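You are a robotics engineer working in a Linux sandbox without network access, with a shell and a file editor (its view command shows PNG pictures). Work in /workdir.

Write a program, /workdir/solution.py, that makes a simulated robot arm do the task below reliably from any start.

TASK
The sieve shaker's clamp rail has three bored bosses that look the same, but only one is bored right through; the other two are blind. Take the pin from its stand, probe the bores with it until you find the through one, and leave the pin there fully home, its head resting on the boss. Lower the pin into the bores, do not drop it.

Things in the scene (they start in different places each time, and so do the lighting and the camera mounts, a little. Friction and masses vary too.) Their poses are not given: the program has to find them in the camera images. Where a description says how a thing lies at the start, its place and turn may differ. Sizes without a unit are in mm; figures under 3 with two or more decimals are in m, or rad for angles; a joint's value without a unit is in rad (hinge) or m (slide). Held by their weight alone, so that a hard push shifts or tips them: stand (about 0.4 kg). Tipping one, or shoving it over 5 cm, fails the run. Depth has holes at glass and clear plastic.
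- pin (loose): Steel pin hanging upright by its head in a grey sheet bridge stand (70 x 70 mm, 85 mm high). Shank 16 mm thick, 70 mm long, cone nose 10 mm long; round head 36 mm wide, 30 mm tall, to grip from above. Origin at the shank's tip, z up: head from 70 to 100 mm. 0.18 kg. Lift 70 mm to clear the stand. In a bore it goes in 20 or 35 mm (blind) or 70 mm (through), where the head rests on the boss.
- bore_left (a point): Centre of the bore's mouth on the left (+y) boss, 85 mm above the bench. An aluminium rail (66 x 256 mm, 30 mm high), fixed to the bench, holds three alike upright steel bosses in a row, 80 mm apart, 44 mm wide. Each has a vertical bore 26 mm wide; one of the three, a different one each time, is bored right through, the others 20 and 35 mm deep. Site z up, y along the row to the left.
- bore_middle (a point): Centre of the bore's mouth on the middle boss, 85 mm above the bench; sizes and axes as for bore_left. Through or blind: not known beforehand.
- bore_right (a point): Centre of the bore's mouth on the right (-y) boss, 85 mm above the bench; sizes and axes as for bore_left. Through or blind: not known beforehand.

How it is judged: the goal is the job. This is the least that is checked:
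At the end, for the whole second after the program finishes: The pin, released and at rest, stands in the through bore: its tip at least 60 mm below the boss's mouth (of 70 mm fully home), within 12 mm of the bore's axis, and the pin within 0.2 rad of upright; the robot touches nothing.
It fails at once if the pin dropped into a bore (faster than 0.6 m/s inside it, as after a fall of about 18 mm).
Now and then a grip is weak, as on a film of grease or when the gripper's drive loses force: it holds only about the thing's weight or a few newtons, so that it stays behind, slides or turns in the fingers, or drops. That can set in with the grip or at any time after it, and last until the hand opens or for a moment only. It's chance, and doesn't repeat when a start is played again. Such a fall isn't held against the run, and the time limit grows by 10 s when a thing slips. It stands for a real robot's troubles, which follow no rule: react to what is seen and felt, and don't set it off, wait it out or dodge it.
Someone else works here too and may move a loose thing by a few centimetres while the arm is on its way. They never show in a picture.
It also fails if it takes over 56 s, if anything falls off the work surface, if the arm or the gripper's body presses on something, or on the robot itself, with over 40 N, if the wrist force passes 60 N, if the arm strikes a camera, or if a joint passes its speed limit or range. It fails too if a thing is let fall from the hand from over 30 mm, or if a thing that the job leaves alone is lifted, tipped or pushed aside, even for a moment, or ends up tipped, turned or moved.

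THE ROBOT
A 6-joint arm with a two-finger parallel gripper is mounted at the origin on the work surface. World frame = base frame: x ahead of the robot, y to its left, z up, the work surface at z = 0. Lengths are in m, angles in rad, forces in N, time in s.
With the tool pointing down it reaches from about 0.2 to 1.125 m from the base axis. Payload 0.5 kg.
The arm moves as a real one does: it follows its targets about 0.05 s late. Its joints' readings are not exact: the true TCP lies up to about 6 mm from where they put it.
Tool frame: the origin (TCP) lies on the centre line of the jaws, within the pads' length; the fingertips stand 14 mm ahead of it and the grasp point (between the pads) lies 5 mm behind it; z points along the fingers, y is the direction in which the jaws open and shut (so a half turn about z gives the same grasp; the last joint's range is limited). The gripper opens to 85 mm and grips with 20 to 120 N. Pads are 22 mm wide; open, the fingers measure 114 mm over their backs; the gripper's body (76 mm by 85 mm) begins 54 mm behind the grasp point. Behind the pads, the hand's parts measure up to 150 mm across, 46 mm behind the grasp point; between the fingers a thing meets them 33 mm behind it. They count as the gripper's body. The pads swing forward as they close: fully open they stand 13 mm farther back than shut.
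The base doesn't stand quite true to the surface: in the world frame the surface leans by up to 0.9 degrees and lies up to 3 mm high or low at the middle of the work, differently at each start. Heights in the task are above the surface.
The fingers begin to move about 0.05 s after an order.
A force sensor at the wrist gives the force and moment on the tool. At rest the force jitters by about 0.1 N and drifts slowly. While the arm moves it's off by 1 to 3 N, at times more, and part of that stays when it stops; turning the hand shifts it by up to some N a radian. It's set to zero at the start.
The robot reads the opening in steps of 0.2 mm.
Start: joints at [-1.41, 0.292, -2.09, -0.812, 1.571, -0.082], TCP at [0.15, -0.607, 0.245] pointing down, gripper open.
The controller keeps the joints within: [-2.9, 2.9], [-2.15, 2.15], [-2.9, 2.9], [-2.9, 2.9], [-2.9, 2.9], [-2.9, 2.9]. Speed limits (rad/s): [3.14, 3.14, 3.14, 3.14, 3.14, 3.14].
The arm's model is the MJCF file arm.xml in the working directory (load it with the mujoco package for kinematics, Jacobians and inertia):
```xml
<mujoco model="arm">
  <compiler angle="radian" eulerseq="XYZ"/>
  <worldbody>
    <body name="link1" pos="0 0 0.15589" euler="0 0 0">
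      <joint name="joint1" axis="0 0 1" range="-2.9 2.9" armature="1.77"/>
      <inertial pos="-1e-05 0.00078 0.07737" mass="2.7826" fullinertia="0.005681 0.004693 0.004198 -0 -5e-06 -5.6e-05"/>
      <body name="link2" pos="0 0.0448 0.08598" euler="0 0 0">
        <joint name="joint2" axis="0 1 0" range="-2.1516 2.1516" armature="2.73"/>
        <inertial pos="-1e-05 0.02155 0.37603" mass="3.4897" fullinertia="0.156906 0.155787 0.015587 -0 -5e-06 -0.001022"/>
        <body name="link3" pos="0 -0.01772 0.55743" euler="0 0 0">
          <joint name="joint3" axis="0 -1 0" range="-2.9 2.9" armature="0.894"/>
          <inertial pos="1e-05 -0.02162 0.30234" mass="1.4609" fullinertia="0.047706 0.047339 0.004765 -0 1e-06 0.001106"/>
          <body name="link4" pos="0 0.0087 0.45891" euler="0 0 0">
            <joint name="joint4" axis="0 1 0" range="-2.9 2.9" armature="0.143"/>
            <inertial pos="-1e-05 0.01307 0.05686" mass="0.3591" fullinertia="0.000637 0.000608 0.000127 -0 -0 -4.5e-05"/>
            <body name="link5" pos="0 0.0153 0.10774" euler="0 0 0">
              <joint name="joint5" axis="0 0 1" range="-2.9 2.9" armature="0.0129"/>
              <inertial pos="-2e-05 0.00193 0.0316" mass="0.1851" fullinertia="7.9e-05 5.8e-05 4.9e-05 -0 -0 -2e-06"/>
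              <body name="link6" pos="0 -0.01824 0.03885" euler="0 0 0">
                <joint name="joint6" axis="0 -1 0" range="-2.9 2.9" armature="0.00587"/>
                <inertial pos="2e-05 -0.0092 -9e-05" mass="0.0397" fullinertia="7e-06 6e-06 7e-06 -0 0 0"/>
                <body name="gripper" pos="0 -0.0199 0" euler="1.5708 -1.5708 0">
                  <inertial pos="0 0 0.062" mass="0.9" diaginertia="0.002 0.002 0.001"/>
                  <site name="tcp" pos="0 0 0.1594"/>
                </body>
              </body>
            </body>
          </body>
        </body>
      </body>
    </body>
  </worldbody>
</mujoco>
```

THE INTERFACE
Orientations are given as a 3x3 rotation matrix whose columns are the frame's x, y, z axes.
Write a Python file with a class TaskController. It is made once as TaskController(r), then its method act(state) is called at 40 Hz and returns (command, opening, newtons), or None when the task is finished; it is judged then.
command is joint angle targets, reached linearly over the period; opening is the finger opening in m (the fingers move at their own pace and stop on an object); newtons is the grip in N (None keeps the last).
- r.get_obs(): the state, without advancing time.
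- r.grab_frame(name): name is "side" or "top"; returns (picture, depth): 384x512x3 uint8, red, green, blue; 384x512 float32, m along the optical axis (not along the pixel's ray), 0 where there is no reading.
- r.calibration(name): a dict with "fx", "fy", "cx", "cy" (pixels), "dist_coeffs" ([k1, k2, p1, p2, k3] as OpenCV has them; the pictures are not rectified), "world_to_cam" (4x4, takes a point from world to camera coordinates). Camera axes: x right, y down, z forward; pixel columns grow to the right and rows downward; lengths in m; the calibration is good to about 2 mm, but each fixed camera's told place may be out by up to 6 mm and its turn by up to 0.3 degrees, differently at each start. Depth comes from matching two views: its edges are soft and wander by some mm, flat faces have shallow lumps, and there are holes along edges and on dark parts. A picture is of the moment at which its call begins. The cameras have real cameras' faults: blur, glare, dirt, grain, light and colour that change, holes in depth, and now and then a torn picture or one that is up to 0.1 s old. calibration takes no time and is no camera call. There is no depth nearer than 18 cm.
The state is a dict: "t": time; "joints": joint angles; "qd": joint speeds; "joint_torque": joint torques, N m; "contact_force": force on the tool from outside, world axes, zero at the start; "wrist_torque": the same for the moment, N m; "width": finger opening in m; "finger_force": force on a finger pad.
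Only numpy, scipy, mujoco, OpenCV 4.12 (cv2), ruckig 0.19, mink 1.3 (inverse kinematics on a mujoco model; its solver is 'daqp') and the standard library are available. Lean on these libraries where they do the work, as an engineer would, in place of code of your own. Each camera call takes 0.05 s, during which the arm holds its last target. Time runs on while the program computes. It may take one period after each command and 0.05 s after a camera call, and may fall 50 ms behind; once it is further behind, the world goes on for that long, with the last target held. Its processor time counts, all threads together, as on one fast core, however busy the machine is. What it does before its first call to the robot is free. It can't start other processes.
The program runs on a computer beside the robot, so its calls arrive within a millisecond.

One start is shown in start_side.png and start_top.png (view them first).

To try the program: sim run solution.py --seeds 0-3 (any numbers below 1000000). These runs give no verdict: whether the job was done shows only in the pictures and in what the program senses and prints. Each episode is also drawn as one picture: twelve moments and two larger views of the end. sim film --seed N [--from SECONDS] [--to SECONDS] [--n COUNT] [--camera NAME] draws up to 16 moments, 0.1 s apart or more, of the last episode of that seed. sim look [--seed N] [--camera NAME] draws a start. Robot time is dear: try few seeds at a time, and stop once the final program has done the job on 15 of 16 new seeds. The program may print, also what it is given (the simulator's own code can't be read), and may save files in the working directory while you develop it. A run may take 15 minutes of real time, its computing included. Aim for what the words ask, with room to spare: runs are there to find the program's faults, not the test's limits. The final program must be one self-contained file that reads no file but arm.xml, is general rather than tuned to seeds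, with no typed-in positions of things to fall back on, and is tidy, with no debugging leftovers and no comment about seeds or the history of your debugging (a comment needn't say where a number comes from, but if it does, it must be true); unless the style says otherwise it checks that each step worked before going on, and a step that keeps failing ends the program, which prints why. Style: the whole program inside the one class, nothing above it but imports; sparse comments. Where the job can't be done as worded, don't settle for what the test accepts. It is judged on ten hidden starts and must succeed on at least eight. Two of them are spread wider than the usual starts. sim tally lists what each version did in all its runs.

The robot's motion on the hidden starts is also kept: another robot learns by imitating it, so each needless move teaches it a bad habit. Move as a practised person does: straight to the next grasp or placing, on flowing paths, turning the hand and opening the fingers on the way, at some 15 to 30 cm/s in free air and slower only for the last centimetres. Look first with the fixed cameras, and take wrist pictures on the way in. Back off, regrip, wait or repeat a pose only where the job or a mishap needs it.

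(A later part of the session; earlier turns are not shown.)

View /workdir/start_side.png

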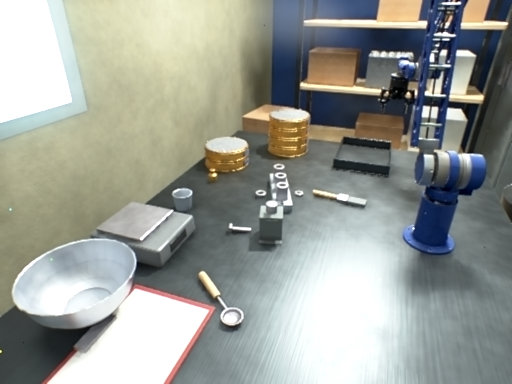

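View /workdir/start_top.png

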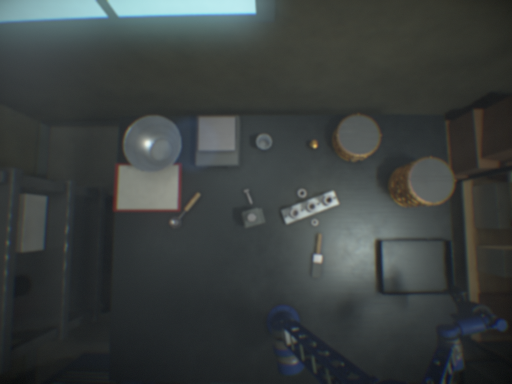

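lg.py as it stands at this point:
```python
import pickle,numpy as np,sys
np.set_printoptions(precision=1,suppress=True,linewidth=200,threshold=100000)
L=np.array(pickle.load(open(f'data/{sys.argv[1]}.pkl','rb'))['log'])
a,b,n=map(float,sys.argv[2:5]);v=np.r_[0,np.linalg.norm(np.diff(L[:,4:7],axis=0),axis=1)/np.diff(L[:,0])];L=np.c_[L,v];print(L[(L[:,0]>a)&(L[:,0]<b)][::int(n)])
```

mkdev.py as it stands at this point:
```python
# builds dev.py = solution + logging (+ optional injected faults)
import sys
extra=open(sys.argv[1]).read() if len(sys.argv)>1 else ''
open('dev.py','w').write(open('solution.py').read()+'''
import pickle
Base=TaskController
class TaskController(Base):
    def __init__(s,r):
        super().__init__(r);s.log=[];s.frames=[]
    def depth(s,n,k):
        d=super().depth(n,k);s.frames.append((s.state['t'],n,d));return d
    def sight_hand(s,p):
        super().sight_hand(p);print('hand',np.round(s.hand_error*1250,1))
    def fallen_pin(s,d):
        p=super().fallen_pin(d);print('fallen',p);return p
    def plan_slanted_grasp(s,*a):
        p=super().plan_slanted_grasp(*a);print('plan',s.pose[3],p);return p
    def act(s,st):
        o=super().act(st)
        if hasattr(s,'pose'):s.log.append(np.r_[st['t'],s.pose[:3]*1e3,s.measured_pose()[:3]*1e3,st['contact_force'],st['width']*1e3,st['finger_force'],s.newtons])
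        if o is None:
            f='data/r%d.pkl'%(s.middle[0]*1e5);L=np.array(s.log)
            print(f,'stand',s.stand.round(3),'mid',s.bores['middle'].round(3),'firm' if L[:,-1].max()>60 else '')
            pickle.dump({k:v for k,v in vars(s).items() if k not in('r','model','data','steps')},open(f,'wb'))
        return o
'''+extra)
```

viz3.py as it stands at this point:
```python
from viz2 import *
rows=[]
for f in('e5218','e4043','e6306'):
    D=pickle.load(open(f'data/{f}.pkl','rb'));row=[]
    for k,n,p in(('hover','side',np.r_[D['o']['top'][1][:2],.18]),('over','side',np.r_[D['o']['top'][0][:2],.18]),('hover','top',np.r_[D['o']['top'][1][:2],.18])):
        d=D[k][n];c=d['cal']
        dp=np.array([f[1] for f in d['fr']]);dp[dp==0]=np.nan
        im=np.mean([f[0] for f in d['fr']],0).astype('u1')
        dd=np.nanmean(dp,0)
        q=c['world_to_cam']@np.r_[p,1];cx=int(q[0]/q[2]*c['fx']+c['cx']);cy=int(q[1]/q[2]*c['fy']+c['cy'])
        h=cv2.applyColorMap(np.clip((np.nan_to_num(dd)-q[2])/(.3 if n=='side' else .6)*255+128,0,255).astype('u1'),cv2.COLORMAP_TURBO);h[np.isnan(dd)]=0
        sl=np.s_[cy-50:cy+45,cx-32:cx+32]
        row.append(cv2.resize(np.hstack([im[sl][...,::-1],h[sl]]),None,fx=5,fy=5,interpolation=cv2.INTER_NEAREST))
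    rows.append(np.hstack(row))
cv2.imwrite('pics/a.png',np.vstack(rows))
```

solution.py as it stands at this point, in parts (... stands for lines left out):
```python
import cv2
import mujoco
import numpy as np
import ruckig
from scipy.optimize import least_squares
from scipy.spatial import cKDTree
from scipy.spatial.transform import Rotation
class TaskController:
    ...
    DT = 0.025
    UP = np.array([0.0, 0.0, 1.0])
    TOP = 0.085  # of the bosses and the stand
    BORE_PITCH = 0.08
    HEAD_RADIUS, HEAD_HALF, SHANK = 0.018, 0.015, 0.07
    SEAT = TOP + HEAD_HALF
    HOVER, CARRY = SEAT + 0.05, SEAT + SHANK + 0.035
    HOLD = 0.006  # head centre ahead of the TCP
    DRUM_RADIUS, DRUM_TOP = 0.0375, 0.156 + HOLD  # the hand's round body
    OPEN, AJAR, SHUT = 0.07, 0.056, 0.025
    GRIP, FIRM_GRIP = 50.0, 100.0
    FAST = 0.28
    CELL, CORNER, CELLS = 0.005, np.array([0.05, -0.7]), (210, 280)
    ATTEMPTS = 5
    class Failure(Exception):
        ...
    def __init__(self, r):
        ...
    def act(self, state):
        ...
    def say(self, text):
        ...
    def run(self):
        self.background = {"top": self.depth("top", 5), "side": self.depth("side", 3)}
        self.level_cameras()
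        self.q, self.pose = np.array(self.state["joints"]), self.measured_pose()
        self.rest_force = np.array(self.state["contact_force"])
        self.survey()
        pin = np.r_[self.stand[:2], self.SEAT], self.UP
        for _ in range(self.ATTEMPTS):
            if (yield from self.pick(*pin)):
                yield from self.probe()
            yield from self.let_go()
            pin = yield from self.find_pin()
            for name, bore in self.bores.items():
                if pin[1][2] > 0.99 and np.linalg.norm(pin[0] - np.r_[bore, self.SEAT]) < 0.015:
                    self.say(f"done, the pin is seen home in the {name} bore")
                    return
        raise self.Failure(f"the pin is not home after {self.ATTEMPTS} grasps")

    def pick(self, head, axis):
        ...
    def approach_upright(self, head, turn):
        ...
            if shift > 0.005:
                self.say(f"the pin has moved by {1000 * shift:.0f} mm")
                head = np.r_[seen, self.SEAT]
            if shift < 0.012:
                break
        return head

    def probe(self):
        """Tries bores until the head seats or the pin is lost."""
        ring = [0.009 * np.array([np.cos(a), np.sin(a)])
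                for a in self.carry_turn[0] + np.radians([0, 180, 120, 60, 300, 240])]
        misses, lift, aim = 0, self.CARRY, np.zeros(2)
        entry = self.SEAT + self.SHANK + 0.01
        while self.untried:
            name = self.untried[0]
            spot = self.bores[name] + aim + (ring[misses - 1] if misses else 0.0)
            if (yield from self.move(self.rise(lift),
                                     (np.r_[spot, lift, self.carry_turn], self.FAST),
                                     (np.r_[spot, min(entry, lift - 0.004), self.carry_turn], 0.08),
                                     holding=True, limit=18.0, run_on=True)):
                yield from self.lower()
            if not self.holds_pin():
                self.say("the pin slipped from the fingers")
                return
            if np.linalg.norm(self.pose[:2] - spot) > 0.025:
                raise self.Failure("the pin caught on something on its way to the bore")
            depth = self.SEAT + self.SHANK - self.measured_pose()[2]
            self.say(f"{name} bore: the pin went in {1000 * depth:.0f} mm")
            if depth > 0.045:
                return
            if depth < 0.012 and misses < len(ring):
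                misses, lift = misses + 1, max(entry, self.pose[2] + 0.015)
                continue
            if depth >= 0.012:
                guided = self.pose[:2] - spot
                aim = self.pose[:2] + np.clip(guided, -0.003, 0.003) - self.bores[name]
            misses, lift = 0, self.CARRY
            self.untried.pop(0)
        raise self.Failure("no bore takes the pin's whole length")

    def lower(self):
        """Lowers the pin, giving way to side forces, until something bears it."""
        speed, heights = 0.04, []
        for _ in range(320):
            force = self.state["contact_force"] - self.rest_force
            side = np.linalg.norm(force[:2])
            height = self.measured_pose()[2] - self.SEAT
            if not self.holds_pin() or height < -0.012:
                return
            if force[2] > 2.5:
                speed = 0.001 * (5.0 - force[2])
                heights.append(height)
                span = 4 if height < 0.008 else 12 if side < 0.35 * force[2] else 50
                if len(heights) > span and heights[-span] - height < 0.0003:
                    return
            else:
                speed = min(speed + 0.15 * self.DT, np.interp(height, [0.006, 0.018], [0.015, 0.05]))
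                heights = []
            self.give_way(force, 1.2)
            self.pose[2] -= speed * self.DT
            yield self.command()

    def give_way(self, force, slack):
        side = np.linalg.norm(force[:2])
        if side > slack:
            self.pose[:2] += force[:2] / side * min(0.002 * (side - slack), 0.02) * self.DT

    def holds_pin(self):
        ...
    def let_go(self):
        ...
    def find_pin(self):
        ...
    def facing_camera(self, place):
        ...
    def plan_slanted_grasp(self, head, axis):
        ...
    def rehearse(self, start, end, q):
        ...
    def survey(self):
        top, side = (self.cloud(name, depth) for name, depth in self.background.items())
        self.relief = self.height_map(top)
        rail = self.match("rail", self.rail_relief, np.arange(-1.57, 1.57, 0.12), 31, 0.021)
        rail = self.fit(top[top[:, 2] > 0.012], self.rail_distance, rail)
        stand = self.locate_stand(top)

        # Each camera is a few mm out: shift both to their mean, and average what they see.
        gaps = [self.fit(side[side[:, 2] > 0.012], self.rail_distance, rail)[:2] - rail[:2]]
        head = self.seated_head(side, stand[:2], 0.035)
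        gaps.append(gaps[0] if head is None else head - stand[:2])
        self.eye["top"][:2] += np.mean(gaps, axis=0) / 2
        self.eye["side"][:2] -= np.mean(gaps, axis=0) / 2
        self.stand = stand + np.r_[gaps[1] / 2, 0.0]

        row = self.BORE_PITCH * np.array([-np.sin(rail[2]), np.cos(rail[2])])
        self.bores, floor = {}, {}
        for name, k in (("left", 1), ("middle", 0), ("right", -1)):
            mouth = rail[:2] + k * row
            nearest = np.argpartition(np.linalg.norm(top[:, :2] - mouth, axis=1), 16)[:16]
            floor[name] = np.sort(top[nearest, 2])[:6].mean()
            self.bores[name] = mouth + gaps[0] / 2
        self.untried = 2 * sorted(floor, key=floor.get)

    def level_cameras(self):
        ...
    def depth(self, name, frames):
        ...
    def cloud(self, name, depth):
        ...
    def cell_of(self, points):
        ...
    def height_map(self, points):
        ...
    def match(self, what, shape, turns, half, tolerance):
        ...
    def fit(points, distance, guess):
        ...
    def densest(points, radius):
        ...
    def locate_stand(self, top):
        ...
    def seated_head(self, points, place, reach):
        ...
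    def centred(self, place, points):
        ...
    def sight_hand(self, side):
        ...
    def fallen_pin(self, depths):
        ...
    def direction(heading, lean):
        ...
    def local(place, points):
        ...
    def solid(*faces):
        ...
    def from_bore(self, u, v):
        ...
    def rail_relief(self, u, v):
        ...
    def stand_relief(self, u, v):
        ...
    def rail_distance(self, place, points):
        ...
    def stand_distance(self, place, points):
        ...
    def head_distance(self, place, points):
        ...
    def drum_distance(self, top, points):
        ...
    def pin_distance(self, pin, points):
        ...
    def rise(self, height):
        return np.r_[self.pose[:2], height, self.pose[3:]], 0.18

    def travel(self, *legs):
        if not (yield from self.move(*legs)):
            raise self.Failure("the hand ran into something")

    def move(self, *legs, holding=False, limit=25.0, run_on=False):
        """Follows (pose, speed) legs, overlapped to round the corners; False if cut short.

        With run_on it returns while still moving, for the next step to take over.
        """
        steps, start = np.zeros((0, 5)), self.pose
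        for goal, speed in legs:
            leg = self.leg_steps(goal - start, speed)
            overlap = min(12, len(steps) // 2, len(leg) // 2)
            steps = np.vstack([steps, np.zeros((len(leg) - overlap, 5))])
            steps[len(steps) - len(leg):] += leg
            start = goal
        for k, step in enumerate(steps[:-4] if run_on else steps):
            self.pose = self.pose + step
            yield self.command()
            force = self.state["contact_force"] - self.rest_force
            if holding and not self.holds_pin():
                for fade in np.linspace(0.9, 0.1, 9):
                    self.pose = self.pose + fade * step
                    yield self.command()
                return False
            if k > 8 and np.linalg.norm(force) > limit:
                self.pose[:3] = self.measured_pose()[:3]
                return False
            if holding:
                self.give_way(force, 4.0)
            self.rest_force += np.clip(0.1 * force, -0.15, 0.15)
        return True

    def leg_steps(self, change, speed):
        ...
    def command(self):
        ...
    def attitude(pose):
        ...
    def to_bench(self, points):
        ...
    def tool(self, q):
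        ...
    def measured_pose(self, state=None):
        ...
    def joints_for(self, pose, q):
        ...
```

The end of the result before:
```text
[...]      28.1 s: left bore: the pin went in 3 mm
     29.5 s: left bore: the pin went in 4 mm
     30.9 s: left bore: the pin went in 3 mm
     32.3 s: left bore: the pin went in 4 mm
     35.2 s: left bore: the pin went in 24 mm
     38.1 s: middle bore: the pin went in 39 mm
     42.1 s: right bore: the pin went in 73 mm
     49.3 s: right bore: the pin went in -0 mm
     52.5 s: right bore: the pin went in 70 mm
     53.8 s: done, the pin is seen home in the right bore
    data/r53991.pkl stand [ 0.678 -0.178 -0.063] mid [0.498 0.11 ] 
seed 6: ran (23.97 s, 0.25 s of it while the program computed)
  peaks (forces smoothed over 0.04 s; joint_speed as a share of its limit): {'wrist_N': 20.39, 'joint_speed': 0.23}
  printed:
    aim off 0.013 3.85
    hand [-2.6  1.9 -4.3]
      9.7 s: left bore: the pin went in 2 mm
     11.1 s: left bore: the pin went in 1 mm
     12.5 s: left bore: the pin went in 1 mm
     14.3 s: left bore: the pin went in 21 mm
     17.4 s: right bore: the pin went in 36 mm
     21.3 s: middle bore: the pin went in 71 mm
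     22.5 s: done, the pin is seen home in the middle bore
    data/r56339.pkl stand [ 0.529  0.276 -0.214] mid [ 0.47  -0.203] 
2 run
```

```bash
cd /workdir; python3 lg.py r54682 13.2 15 1
```

```text
[[ 13.2 504.4 -43.4  28.  504.7 -42.8  32.    2.5   1.7   7.2  55.9   2.9  50.   40.1]
 [ 13.2 504.4 -43.4  26.7 505.2 -42.8  31.2   4.8   1.    3.   55.9   1.7  50.   38. ]
 [ 13.3 504.4 -43.4  25.5 505.2 -42.8  30.    5.4   1.3   3.5  55.9   2.4  50.   47.1]
 [ 13.3 504.4 -43.4  24.2 505.3 -42.9  28.8   6.8   2.3   4.5  55.9   2.5  50.   48.1]
 [ 13.3 504.4 -43.4  23.  505.4 -43.   27.6   7.2   2.6   5.8  55.9   3.1  50.   47.1]
 [ 13.3 504.4 -43.4  21.7 505.4 -43.1  26.4   7.9   1.9   6.2  55.9   3.5  50.   47.9]
 [ 13.4 504.4 -43.4  20.6 505.5 -43.1  25.3   8.1   2.    6.8  55.9   3.6  50.   46.8]
 [ 13.4 504.4 -43.4  19.5 505.5 -43.2  24.1   8.6   2.1   7.   55.9   3.8  50.   47. ]
 [ 13.4 504.4 -43.4  18.6 505.6 -43.2  22.9   8.8   2.3   7.7  55.9   4.1  50.   46.5]
 [ 13.4 504.4 -43.4  18.  505.6 -43.2  21.8   8.9   2.2   7.5  55.9   4.   50.   46.4]
 [ 13.5 504.4 -43.4  17.6 505.6 -43.2  20.7   9.1   1.9   7.5  55.9   4.   50.   43. ]
 [ 13.5 504.4 -43.4  17.4 505.6 -43.2  19.8   9.4   1.8   7.3  55.9   4.1  50.   37.4]
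 [ 13.5 504.4 -43.4  17.3 505.7 -43.2  19.    9.6   1.4   7.6  55.9   4.1  50.   28.7]
 [ 13.6 504.4 -43.4  17.3 505.7 -43.2  18.5   9.7   1.8   7.6  55.9   4.2  50.   19.9]
 [ 13.6 504.4 -43.4  17.3 505.7 -43.2  18.3   9.5   2.1   7.9  55.9   4.2  50.   11.6]
 [ 13.6 504.4 -43.4  17.3 505.7 -43.2  18.1   9.5   2.    7.8  55.9   4.2  50.    4.9]
 [ 13.6 504.4 -43.4  17.3 505.7 -43.2  18.1   9.5   2.1   8.   55.9   4.2  50.    0.8]
 [ 13.7 504.4 -43.4  17.3 505.7 -43.7  18.1   9.9  -1.4   6.6  54.9   3.8  50.   17.3]
 [ 13.7 504.4 -43.4  17.3 505.6 -44.1  18.1  10.6  -2.9   5.4  53.2   4.3  50.   17.3]
 [ 13.7 504.4 -43.4  17.3 505.6 -44.4  18.1  10.1  -3.4   4.4  51.7   4.3  50.   11. ]
 [ 13.7 504.4 -43.4  17.3 505.5 -44.5  18.    9.3  -3.7   3.2  50.    4.2  50.    7.2]
 [ 13.8 504.4 -43.4  17.3 505.4 -44.6  18.    8.3  -2.9   2.7  48.5   3.6  50.    5.2]
 [ 13.8 504.4 -43.4  17.3 505.3 -44.6  18.    7.3  -2.3   1.9  46.8   2.8  50.    4.2]
 [ 13.8 504.4 -43.4  17.3 505.1 -44.5  17.9   6.2  -1.5   1.3  45.2   2.2  50.    6. ]
 [ 13.8 504.4 -43.4  17.3 505.  -44.4  17.8   4.7   0.    0.8  43.7   1.8  50.    8.1]
 [ 13.8 504.4 -43.4  17.3 504.8 -44.3  17.7   3.5  -0.3   1.1  42.    1.3  50.    8.3]
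 [ 13.9 504.4 -43.4  17.3 504.7 -44.2  17.5   3.5  -0.1   0.4  40.5   1.2  50.   13.8]
 [ 13.9 504.4 -43.4  17.3 504.5 -44.   17.2   3.5   0.3   0.5  38.8   0.8  50.   12.9]
 [ 13.9 504.4 -43.4  17.3 504.3 -43.9  17.    3.3   0.2   0.5  37.1   1.   50.   12.7]
 [ 13.9 504.4 -43.4  17.3 504.2 -43.8  16.9   2.8  -0.2   1.8  35.9  16.   50.    7.6]
 [ 14.  504.4 -43.4  17.3 504.3 -43.8  16.9   2.5  -0.2   4.5  34.8  44.7  50.    4.7]
 [ 14.  504.4 -43.4  17.3 504.3 -43.8  16.9   2.2   0.    5.6  34.6  49.5  50.    1.3]
 [ 14.  504.4 -43.4  17.4 504.3 -43.8  16.9   2.1   0.1   5.6  34.6  49.5  50.    1.2]
 [ 14.1 504.4 -43.4  17.6 504.3 -43.8  16.9   1.9  -0.    5.6  34.6  49.6  50.    0.5]
 [ 14.1 504.4 -43.4  18.  504.3 -43.8  16.9   1.9   0.    5.5  34.6  49.6  50.    0.1]
 [ 14.1 504.4 -43.4  18.6 504.3 -43.8  16.9   1.9   0.1   5.6  34.6  49.6  50.    0.1]
 [ 14.1 504.4 -43.4  19.6 504.3 -43.8  16.9   2.    0.1   5.9  34.6  49.6  50.    0.4]
 [ 14.2 504.4 -43.4  20.9 504.3 -43.8  16.9   2.4  -0.2   7.   34.6  49.9  50.    2.5]
 [ 14.2 504.4 -43.4  22.7 504.2 -43.8  16.8   4.2  -0.3   7.1  34.6  50.3  50.    3. ]
 [ 14.2 504.5 -43.4  24.8 504.  -43.7  17.    8.4  -1.6  -1.6  34.6  51.6  50.    9.7]
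 [ 14.2 504.9 -43.5  27.5 503.9 -43.5  17.4  14.9  -2.2 -12.2  34.6  55.1  50.   19.4]
 [ 14.2 503.7 -43.1  18.2 503.7 -43.1  18.2  19.3  -1.3 -18.1  34.6  58.2  50.   37.2]]
```

```bash
cd /workdir; python3 - <<'E'
s=open('/workdir/solution.py').read()
a=s.index('    def probe(self):');b=s.index('    def lower(self):')
s=s[:a]+'''    def probe(self):
        """Tries bores until the head seats or the pin is lost."""
        self.aim = np.zeros(2)
        while (yield from self.try_bore(self.untried[0])) in ("blind", "missed"):
            self.untried.pop(0)
            if not self.untried:
                raise self.Failure("no bore takes the pin's whole length")

    def try_bore(self, name):
        """Lowers the pin into a bore, feeling around for the mouth if the tip lands on the rim."""
        ring = [0.009 * np.array([np.cos(a), np.sin(a)])
                for a in self.carry_turn[0] + np.radians([0, 180, 120, 60, 300, 240])]
        mouth = self.SEAT + self.SHANK
        lift, rim_felt = self.CARRY, False
        for spot in self.bores[name] + self.aim + np.array([np.zeros(2)] + ring):
            if (yield from self.move(self.rise(lift),
                                     (np.r_[spot, lift, self.carry_turn], self.FAST),
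                                     (np.r_[spot, mouth + 0.01, self.carry_turn], 0.08),
                                     holding=True, run_on=True)):
                yield from self.lower()
            if not self.holds_pin():
                self.say("the pin slipped from the fingers")
                return "lost"
            height = self.measured_pose()[2]
            if np.linalg.norm(self.pose[:2] - spot) > 0.025:
                raise self.Failure("the pin caught on something on its way to the bore")
            depth = mouth - height
            self.say(f"{name} bore: the tip went {1000 * depth:.0f} mm below the mouth")
            if depth < 0.012:
                mouth, lift, rim_felt = height, height + 0.015, True
            elif depth < 0.045:
                guided = self.pose[:2] - spot
                self.aim = self.pose[:2] + np.clip(guided, -0.003, 0.003) - self.bores[name]
                return "blind"
            # A pin that slid in the fingers seats early; a tip that left the rim meets the rail at 55 mm.
            elif depth > 0.062 or not rim_felt:
                return "through"
        return "missed"

'''+s[b:]
def rep(a,b):
    global s
    assert s.count(a)==1,a
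    s=s.replace(a,b)
rep("limit=25.0","limit=28.0")
rep("self.SEAT]) < 0.015","self.SEAT]) < 0.018")
rep("(side - slack), 0.02)","(side - slack), 0.03)")
rep("self.untried = 2 * sorted(floor, key=floor.get)","self.untried = 2 * sorted(floor, key=floor.get)  # each bore gets a second chance")
open('/workdir/solution.py','w').write(s)
E
sed -n 1,215p solution.py
python3 mkdev.py x_drop.py; sim run dev.py --seeds 8 | grep -v drawn
python3 mkdev.py x_blind.py; sim run dev.py --seeds 5 | grep -v drawn
```

```text
import cv2
import mujoco
import numpy as np
import ruckig
from scipy.optimize import least_squares
from scipy.spatial import cKDTree
from scipy.spatial.transform import Rotation


class TaskController:
    """Takes the pin from its stand, probes the bores deepest-looking first, and seats it.

    Places are in the bench frame, where z is the height above the surface. A pose is
    (x, y, z, yaw, pitch about the jaw axis) of the point where the head's centre is held.
    """

    DT = 0.025
    UP = np.array([0.0, 0.0, 1.0])
    TOP = 0.085  # of the bosses and the stand
    BORE_PITCH = 0.08
    HEAD_RADIUS, HEAD_HALF, SHANK = 0.018, 0.015, 0.07
    SEAT = TOP + HEAD_HALF
    HOVER, CARRY = SEAT + 0.05, SEAT + SHANK + 0.035
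    HOLD = 0.006  # head centre ahead of the TCP
    DRUM_RADIUS, DRUM_TOP = 0.0375, 0.156 + HOLD  # the hand's round body
    OPEN, AJAR, SHUT = 0.07, 0.056, 0.025
    GRIP, FIRM_GRIP = 50.0, 100.0
    FAST = 0.28
    CELL, CORNER, CELLS = 0.005, np.array([0.05, -0.7]), (210, 280)
    ATTEMPTS = 5

    class Failure(Exception):
        pass

    def __init__(self, r):
        self.r = r
        self.model = mujoco.MjModel.from_xml_path("arm.xml")
        self.data = mujoco.MjData(self.model)
        self.opening, self.newtons = self.OPEN, self.GRIP
        self.hand_error = np.zeros(3)  # where the hand is seen, less where the joints put it
        self.hand_sighted = False
        self.eye, self.rays = {}, {}
        self.sent, self.trim = [], np.zeros(6)
        self.steps = self.run()

    def act(self, state):
        self.state = state
        try:
            return next(self.steps, None)
        except self.Failure as why:
            print(f"Giving up: {why}.")
            return None

    def say(self, text):
        print(f"{self.state['t']:5.1f} s: {text}")

    # ---- The job ----

    def run(self):
        self.background = {"top": self.depth("top", 5), "side": self.depth("side", 3)}
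        self.level_cameras()
        self.q, self.pose = np.array(self.state["joints"]), self.measured_pose()
        self.rest_force = np.array(self.state["contact_force"])
        self.survey()
        pin = np.r_[self.stand[:2], self.SEAT], self.UP
        for _ in range(self.ATTEMPTS):
            if (yield from self.pick(*pin)):
                yield from self.probe()
            yield from self.let_go()
            pin = yield from self.find_pin()
            for name, bore in self.bores.items():
                if pin[1][2] > 0.99 and np.linalg.norm(pin[0] - np.r_[bore, self.SEAT]) < 0.018:
                    self.say(f"done, the pin is seen home in the {name} bore")
                    return
        raise self.Failure(f"the pin is not home after {self.ATTEMPTS} grasps")

    def pick(self, head, axis):
        if axis[2] > 0.99:
            turn = self.carry_turn = self.facing_camera(head)
            head = yield from self.approach_upright(head, turn)
            legs = [(np.r_[head, turn], 0.08)]
        else:
            turn, self.carry_turn = self.plan_slanted_grasp(head, axis)
            self.opening = self.AJAR
            legs = [(np.r_[head[:2], self.CARRY, turn], self.FAST),
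                    (np.r_[head + 0.04 * self.UP, turn], 0.2),
                    (np.r_[head, turn], 0.05)]
        if not (yield from self.move(*legs, limit=10.0)):
            self.say("the hand touched something on its way to the head")
            return False
        for _ in range(40):
            self.opening = max(self.SHUT, min(self.opening - 0.0016, self.AJAR))
            yield self.command()
            if self.state["finger_force"] > 0.8 * self.GRIP or self.state["width"] < 0.03:
                break
        self.opening = self.SHUT
        yield self.command()
        if abs(self.state["width"] - 2 * self.HEAD_RADIUS) > 0.003 or self.state["finger_force"] < 1.0:
            self.say("the fingers did not close squarely on the head")
            return False
        return True

    def approach_upright(self, head, turn):
        """Goes above the head, then looks at the head, which may have been moved, and at the hand."""
        for _ in range(3):
            yield from self.travel((np.r_[head[:2], self.HOVER, turn], self.FAST))
            points = self.cloud("side", self.depth("side", 2))
            if not self.hand_sighted:
                self.sight_hand(points)
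            seen = self.seated_head(points, head[:2], 0.1)
            if seen is None:
                self.say("the head does not show; feeling for it where it was last seen")
                break
            shift = np.linalg.norm(seen - head[:2])
            if shift > 0.005:
                self.say(f"the pin has moved by {1000 * shift:.0f} mm")
                head = np.r_[seen, self.SEAT]
            if shift < 0.012:
                break
        return head

    def probe(self):
        """Tries bores until the head seats or the pin is lost."""
        self.aim = np.zeros(2)
        while (yield from self.try_bore(self.untried[0])) in ("blind", "missed"):
            self.untried.pop(0)
            if not self.untried:
                raise self.Failure("no bore takes the pin's whole length")

    def try_bore(self, name):
        """Lowers the pin into a bore, feeling around for the mouth if the tip lands on the rim."""
        ring = [0.009 * np.array([np.cos(a), np.sin(a)])
                for a in self.carry_turn[0] + np.radians([0, 180, 120, 60, 300, 240])]
        mouth = self.SEAT + self.SHANK
        lift, rim_felt = self.CARRY, False
        for spot in self.bores[name] + self.aim + np.array([np.zeros(2)] + ring):
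            if (yield from self.move(self.rise(lift),
                                     (np.r_[spot, lift, self.carry_turn], self.FAST),
                                     (np.r_[spot, mouth + 0.01, self.carry_turn], 0.08),
                                     holding=True, run_on=True)):
                yield from self.lower()
            if not self.holds_pin():
                self.say("the pin slipped from the fingers")
                return "lost"
            height = self.measured_pose()[2]
            if np.linalg.norm(self.pose[:2] - spot) > 0.025:
                raise self.Failure("the pin caught on something on its way to the bore")
            depth = mouth - height
            self.say(f"{name} bore: the tip went {1000 * depth:.0f} mm below the mouth")
            if depth < 0.012:
                mouth, lift, rim_felt = height, height + 0.015, True
            elif depth < 0.045:
                guided = self.pose[:2] - spot
                self.aim = self.pose[:2] + np.clip(guided, -0.003, 0.003) - self.bores[name]
                return "blind"
            # A pin that slid in the fingers seats early; a tip that left the rim meets the rail at 55 mm.
            elif depth > 0.062 or not rim_felt:
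                return "through"
        return "missed"

    def lower(self):
        """Lowers the pin, giving way to side forces, until something bears it."""
        speed, heights = 0.04, []
        for _ in range(320):
            force = self.state["contact_force"] - self.rest_force
            side = np.linalg.norm(force[:2])
            height = self.measured_pose()[2] - self.SEAT
            if not self.holds_pin() or height < -0.012:
                return
            if force[2] > 2.5:
                speed = 0.001 * (5.0 - force[2])
                heights.append(height)
                span = 4 if height < 0.008 else 12 if side < 0.35 * force[2] else 50
                if len(heights) > span and heights[-span] - height < 0.0003:
                    return
            else:
                speed = min(speed + 0.15 * self.DT, np.interp(height, [0.006, 0.018], [0.015, 0.05]))
                heights = []
            self.give_way(force, 1.2)
            self.pose[2] -= speed * self.DT
            yield self.command()

    def give_way(self, force, slack):
        side = np.linalg.norm(force[:2])
        if side > slack:
            self.pose[:2] += force[:2] / side * min(0.002 * (side - slack), 0.03) * self.DT

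    def holds_pin(self):
        if self.state["finger_force"] < 0.7 * self.GRIP:
            self.newtons = self.FIRM_GRIP
        return self.state["width"] > (0.028 if self.state["finger_force"] > 1.0 else 0.033)

    def let_go(self):
        self.opening, self.newtons = self.OPEN, self.GRIP
        for _ in range(40):
            yield self.command()
            if self.state["width"] > 0.052:
                break
        else:
            raise self.Failure("the fingers do not open")
        if self.pose[2] < self.HOVER + 0.01:
            yield from self.travel(self.rise(self.CARRY))

    def find_pin(self):
        """Returns the head's centre and the pin's axis, clearing the view only if need be."""
        for swing in (0.0, 0.6, 0.6):
            if swing:
                bearing = max(np.arctan2(self.pose[1], self.pose[0]) - swing, -1.4)
                aside = 0.42 * np.array([np.cos(bearing), np.sin(bearing)])
                yield from self.travel(self.rise(self.CARRY),
                                       (np.r_[aside, self.CARRY + 0.02, self.pose[3], 0.0], self.FAST))
            depths = {name: self.depth(name, 3) for name in (("side", "top") if swing else ("side",))}
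            points = np.vstack([self.cloud(name, depth) for name, depth in depths.items()])
            for place, reach in [(bore, 0.03) for bore in self.bores.values()] + [(self.stand[:2], 0.1)]:
                head = self.seated_head(points, place, reach)
seed 8: ran (21.76 s, 0.43 s of it while the program computed)
  peaks (forces smoothed over 0.04 s; joint_speed as a share of its limit): {'wrist_N': 4.86, 'joint_speed': 0.42}
  printed:
    hand [-1.5 -4.  -1.1]
      7.5 s: the pin slipped from the fingers
    fallen (array([ 0.51049023, -0.03431804,  0.01816815]), array([-0.97976857,  0.09354379,  0.17692685]))
    plan -1.172393952852451 (array([-0.09518687, -0.        ]), array([-0.09518687,  1.39293316]))
     19.1 s: right bore: the tip went 65 mm below the mouth
     20.3 s: done, the pin is seen home in the right bore
    data/r54682.pkl stand [ 0.625  0.09  -0.009] mid [ 0.475 -0.15 ] firm
1 run
seed 5: ran (36.98 s, 0.25 s of it while the program computed)
  peaks (forces smoothed over 0.04 s; joint_speed as a share of its limit): {'wrist_N': 27.52, 'joint_speed': 0.21}
  printed:
    aim off 0.013 1.1
    hand [ 1.4 -1.9 -2.8]
      8.6 s: left bore: the tip went -1 mm below the mouth
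     10.0 s: left bore: the tip went -0 mm below the mouth
     11.4 s: left bore: the tip went 1 mm below the mouth
     14.8 s: left bore: the tip went 55 mm below the mouth
     16.6 s: left bore: the tip went 0 mm below the mouth
     18.4 s: left bore: the tip went 19 mm below the mouth
     21.2 s: middle bore: the tip went 34 mm below the mouth
     24.9 s: right bore: the tip went 69 mm below the mouth
     30.6 s: right bore: the tip went -0 mm below the mouth
     34.3 s: right bore: the tip went 70 mm below the mouth
     35.5 s: done, the pin is seen home in the right bore
    data/r53991.pkl stand [ 0.678 -0.177 -0.01 ] mid [0.498 0.11 ] firm
1 run
```

```bash
cd /workdir; python3 - <<'E'
s=open('/workdir/solution.py').read()
def rep(a,b):
    global s
    assert s.count(a)==1,a
    s=s.replace(a,b)
rep("        if axis[2] > 0.99:\n","        if axis[2] > 0.99 and abs(head[2] - self.SEAT) < 0.01:\n")
rep('''                head = np.r_[seen, self.SEAT]
''','''                self.stand[:2], head = seen, np.r_[seen, self.SEAT]
''')
rep('''        if self.pose[2] < self.HOVER + 0.01:
''','''        if self.pose[2] < self.HOVER + 0.01 or np.linalg.norm(self.pose[:2] - self.stand[:2]) > 0.03:
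''')
rep("            if shift > 0.005:","            if shift > 0.006:")
rep('''        self.aim = np.zeros(2)
''','''        self.aim = np.zeros(2)  # correction felt at one bore, carried to the next
''')
open('/workdir/solution.py','w').write(s)
E
sim run solution.py --seeds 100-107
```

```text
seed 100: ran (12.85 s, 0.28 s of it while the program computed)
  peaks (forces smoothed over 0.04 s; joint_speed as a share of its limit): {'wrist_N': 5.52, 'joint_speed': 0.16}
  printed:
     10.2 s: middle bore: the tip went 69 mm below the mouth
     11.4 s: done, the pin is seen home in the middle bore
seed 101: ran (12.42 s, 0.28 s of it while the program computed)
  peaks (forces smoothed over 0.04 s; joint_speed as a share of its limit): {'wrist_N': 7.13, 'joint_speed': 0.17}
  printed:
      9.8 s: middle bore: the tip went 67 mm below the mouth
     11.0 s: done, the pin is seen home in the middle bore
seed 102: ran (13.31 s, 0.28 s of it while the program computed)
  peaks (forces smoothed over 0.04 s; joint_speed as a share of its limit): {'wrist_N': 5.83, 'joint_speed': 0.19}
  printed:
     10.6 s: middle bore: the tip went 71 mm below the mouth
     11.9 s: done, the pin is seen home in the middle bore
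seed 103: ran (12.26 s, 0.26 s of it while the program computed)
  peaks (forces smoothed over 0.04 s; joint_speed as a share of its limit): {'wrist_N': 4.77, 'joint_speed': 0.22}
  printed:
      9.6 s: left bore: the tip went 70 mm below the mouth
     10.8 s: done, the pin is seen home in the left bore
seed 104: ran (13.23 s, 0.26 s of it while the program computed)
  peaks (forces smoothed over 0.04 s; joint_speed as a share of its limit): {'wrist_N': 6.18, 'joint_speed': 0.21}
  printed:
     10.6 s: right bore: the tip went 70 mm below the mouth
     11.8 s: done, the pin is seen home in the right bore
seed 105: ran (13.59 s, 0.27 s of it while the program computed)
  peaks (forces smoothed over 0.04 s; joint_speed as a share of its limit): {'wrist_N': 4.49, 'joint_speed': 0.2}
  printed:
     10.9 s: right bore: the tip went 69 mm below the mouth
     12.1 s: done, the pin is seen home in the right bore
seed 106: ran (12.57 s, 0.27 s of it while the program computed)
  peaks (forces smoothed over 0.04 s; joint_speed as a share of its limit): {'wrist_N': 6.36, 'joint_speed': 0.23}
  printed:
      9.9 s: middle bore: the tip went 69 mm below the mouth
     11.1 s: done, the pin is seen home in the middle bore
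seed 107: ran (14.15 s, 0.25 s of it while the program computed)
  peaks (forces smoothed over 0.04 s; joint_speed as a share of its limit): {'wrist_N': 4.72, 'joint_speed': 0.25}
  printed:
     11.4 s: right bore: the tip went 71 mm below the mouth
     12.7 s: done, the pin is seen home in the right bore
seed 100 drawn, picture: /workdir/pics/film_47_100.png
seed 101 drawn, picture: /workdir/pics/film_47_101.png
seed 102 drawn, picture: /workdir/pics/film_47_102.png
seed 103 drawn, picture: /workdir/pics/film_47_103.png
seed 104 drawn, picture: /workdir/pics/film_47_104.png
seed 105 drawn, picture: /workdir/pics/film_47_105.png
seed 106 drawn, picture: /workdir/pics/film_47_106.png
seed 107 drawn, picture: /workdir/pics/film_47_107.png
8 run
```

```bash
cd /workdir; cat > x_move.py <<'E'
    def survey(s):
        super().survey();a=s.middle[0]*1e4;s.stand[:2]+=.045*np.array([np.cos(a),np.sin(a)])
E
python3 mkdev.py x_move.py; sim run dev.py --seeds 2,5 | grep -v drawn; sim run solution.py --seeds 108-115
```

```text
seed 2: ran (13.17 s, 0.25 s of it while the program computed)
  peaks (forces smoothed over 0.04 s; joint_speed as a share of its limit): {'wrist_N': 4.28, 'joint_speed': 0.15}
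  printed:
    hand [ 0.8  5.1 -1.4]
      3.2 s: the pin has moved by 46 mm
     10.5 s: middle bore: the tip went 71 mm below the mouth
     11.7 s: done, the pin is seen home in the middle bore
    data/r53893.pkl stand [ 0.588 -0.233  0.472] mid [0.631 0.115] 
seed 5: ran (13.57 s, 0.25 s of it while the program computed)
  peaks (forces smoothed over 0.04 s; joint_speed as a share of its limit): {'wrist_N': 6.28, 'joint_speed': 0.19}
  printed:
    hand [ 2.1  0.3 -2.2]
      3.8 s: the pin has moved by 45 mm
     10.9 s: right bore: the tip went 72 mm below the mouth
     12.1 s: done, the pin is seen home in the right bore
    data/r53991.pkl stand [ 0.68  -0.176 -0.01 ] mid [0.492 0.099] 
2 run
seed 108: ran (13.88 s, 0.26 s of it while the program computed)
  peaks (forces smoothed over 0.04 s; joint_speed as a share of its limit): {'wrist_N': 5.5, 'joint_speed': 0.28}
  printed:
     11.2 s: right bore: the tip went 68 mm below the mouth
     12.4 s: done, the pin is seen home in the right bore
seed 109: ran (11.86 s, 0.26 s of it while the program computed)
  peaks (forces smoothed over 0.04 s; joint_speed as a share of its limit): {'wrist_N': 7.6, 'joint_speed': 0.23}
  printed:
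      9.2 s: right bore: the tip went 70 mm below the mouth
     10.4 s: done, the pin is seen home in the right bore
seed 110: ran (13.32 s, 0.27 s of it while the program computed)
  peaks (forces smoothed over 0.04 s; joint_speed as a share of its limit): {'wrist_N': 5.92, 'joint_speed': 0.17}
  printed:
     10.6 s: middle bore: the tip went 70 mm below the mouth
     11.9 s: done, the pin is seen home in the middle bore
seed 111: ran (12.53 s, 0.26 s of it while the program computed)
  peaks (forces smoothed over 0.04 s; joint_speed as a share of its limit): {'wrist_N': 9.02, 'joint_speed': 0.22}
  printed:
      9.9 s: left bore: the tip went 71 mm below the mouth
     11.1 s: done, the pin is seen home in the left bore
seed 112: ran (13.2 s, 0.25 s of it while the program computed)
  peaks (forces smoothed over 0.04 s; joint_speed as a share of its limit): {'wrist_N': 7.73, 'joint_speed': 0.24}
  printed:
     10.5 s: right bore: the tip went 70 mm below the mouth
     11.8 s: done, the pin is seen home in the right bore
seed 113: ran (12.38 s, 0.28 s of it while the program computed)
  peaks (forces smoothed over 0.04 s; joint_speed as a share of its limit): {'wrist_N': 4.81, 'joint_speed': 0.22}
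  printed:
      9.7 s: left bore: the tip went 69 mm below the mouth
     10.9 s: done, the pin is seen home in the left bore
seed 114: ran (13.16 s, 0.26 s of it while the program computed)
  peaks (forces smoothed over 0.04 s; joint_speed as a share of its limit): {'wrist_N': 4.63, 'joint_speed': 0.22}
  printed:
     10.5 s: right bore: the tip went 69 mm below the mouth
     11.7 s: done, the pin is seen home in the right bore
seed 115: ran (12.27 s, 0.24 s of it while the program computed)
  peaks (forces smoothed over 0.04 s; joint_speed as a share of its limit): {'wrist_N': 5.31, 'joint_speed': 0.18}
  printed:
      9.6 s: middle bore: the tip went 69 mm below the mouth
     10.8 s: done, the pin is seen home in the middle bore
seed 108 drawn, picture: /workdir/pics/film_57_108.png
seed 109 drawn, picture: /workdir/pics/film_57_109.png
seed 110 drawn, picture: /workdir/pics/film_57_110.png
seed 111 drawn, picture: /workdir/pics/film_57_111.png
seed 112 drawn, picture: /workdir/pics/film_57_112.png
seed 113 drawn, picture: /workdir/pics/film_57_113.png
seed 114 drawn, picture: /workdir/pics/film_57_114.png
seed 115 drawn, picture: /workdir/pics/film_57_115.png
8 run
```

```bash
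cd /workdir; python3 - <<'E'
import cv2,numpy as np
t=[]
for s in range(100,116):
    im=cv2.imread(f'pics/film_{47 if s<108 else 57}_{s}.png')[790:1030,790:1070]
    im=cv2.resize(im,None,fx=1.6,fy=1.6,interpolation=cv2.INTER_CUBIC);cv2.putText(im,str(s),(5,20),0,.7,(0,255,255),2);t.append(im)
cv2.imwrite('pics/a.png',np.vstack([np.hstack(t[i:i+4]) for i in range(0,16,4)]))
E
cat > x_stay.py <<'E'
    dropped=False
    def holds_pin(s):
        if not s.dropped:s.dropped=True;s.opening=.04;s.n=20
        if getattr(s,'n',0):
            s.n-=1
            if not s.n:s.opening=s.SHUT
        return super().holds_pin()
E
python3 mkdev.py x_stay.py; sim run dev.py --seeds 11 | grep -v drawn; sim tally
```

View /workdir/pics/a.png

```text
seed 11: ran (16.19 s, 0.24 s of it while the program computed)
  peaks (forces smoothed over 0.04 s; joint_speed as a share of its limit): {'wrist_N': 6.38, 'joint_speed': 0.21}
  printed:
    hand [ 1.1 -0.2 -0.1]
      6.4 s: the pin slipped from the fingers
     13.5 s: left bore: the tip went 70 mm below the mouth
     14.7 s: done, the pin is seen home in the left bore
    data/r52048.pkl stand [0.541 0.088 0.317] mid [ 0.44  -0.211] firm
1 run
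versions 1-1: 8 runs
version 2, base.py: 3 runs, on seeds 0-2; peak wrist force 10 N, highest fall 0 mm, largest shift of a thing to be left alone 4 mm
version 3, dev.py: 6 runs, on seeds 3-8; peak wrist force 8 N, highest fall 0 mm, largest shift of a thing to be left alone 5 mm
version 4, dev.py: 8 runs, on seeds 6-13; peak wrist force 11 N, highest fall 0 mm, largest shift of a thing to be left alone 10 mm
version 5, dev.py: 4 runs, on seeds 3-6; peak wrist force 22 N, highest fall 76 mm, largest shift of a thing to be left alone 3 mm
version 6, dev.py: 4 runs, on seeds 6-9; peak wrist force 17 N, highest fall 92 mm, largest shift of a thing to be left alone 19 mm
version 7, dev.py: 2 runs, on seeds 7-8; peak wrist force 21 N, highest fall 91 mm, largest shift of a thing to be left alone 17 mm
version 8, dev.py: 2 runs, on seeds 5-6; peak wrist force 20 N, highest fall 84 mm, largest shift of a thing to be left alone 2 mm
version 9, dev.py: 1 runs, on seeds 8; peak wrist force 5 N, highest fall 102 mm, largest shift of a thing to be left alone 18 mm
version 10, dev.py: 1 runs, on seeds 5; peak wrist force 28 N, highest fall 0 mm, largest shift of a thing to be left alone 1 mm
version 11, solution.py as it stands: 16 runs, on seeds 100-115; peak wrist force 9 N, highest fall 0 mm, largest shift of a thing to be left alone 5 mm
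version 12, dev.py: 2 runs, on seeds 2,5; peak wrist force 6 N, highest fall 0 mm, largest shift of a thing to be left alone 0 mm
version 13, dev.py: 1 runs, on seeds 11; peak wrist force 6 N, highest fall 0 mm, largest shift of a thing to be left alone 5 mm
```

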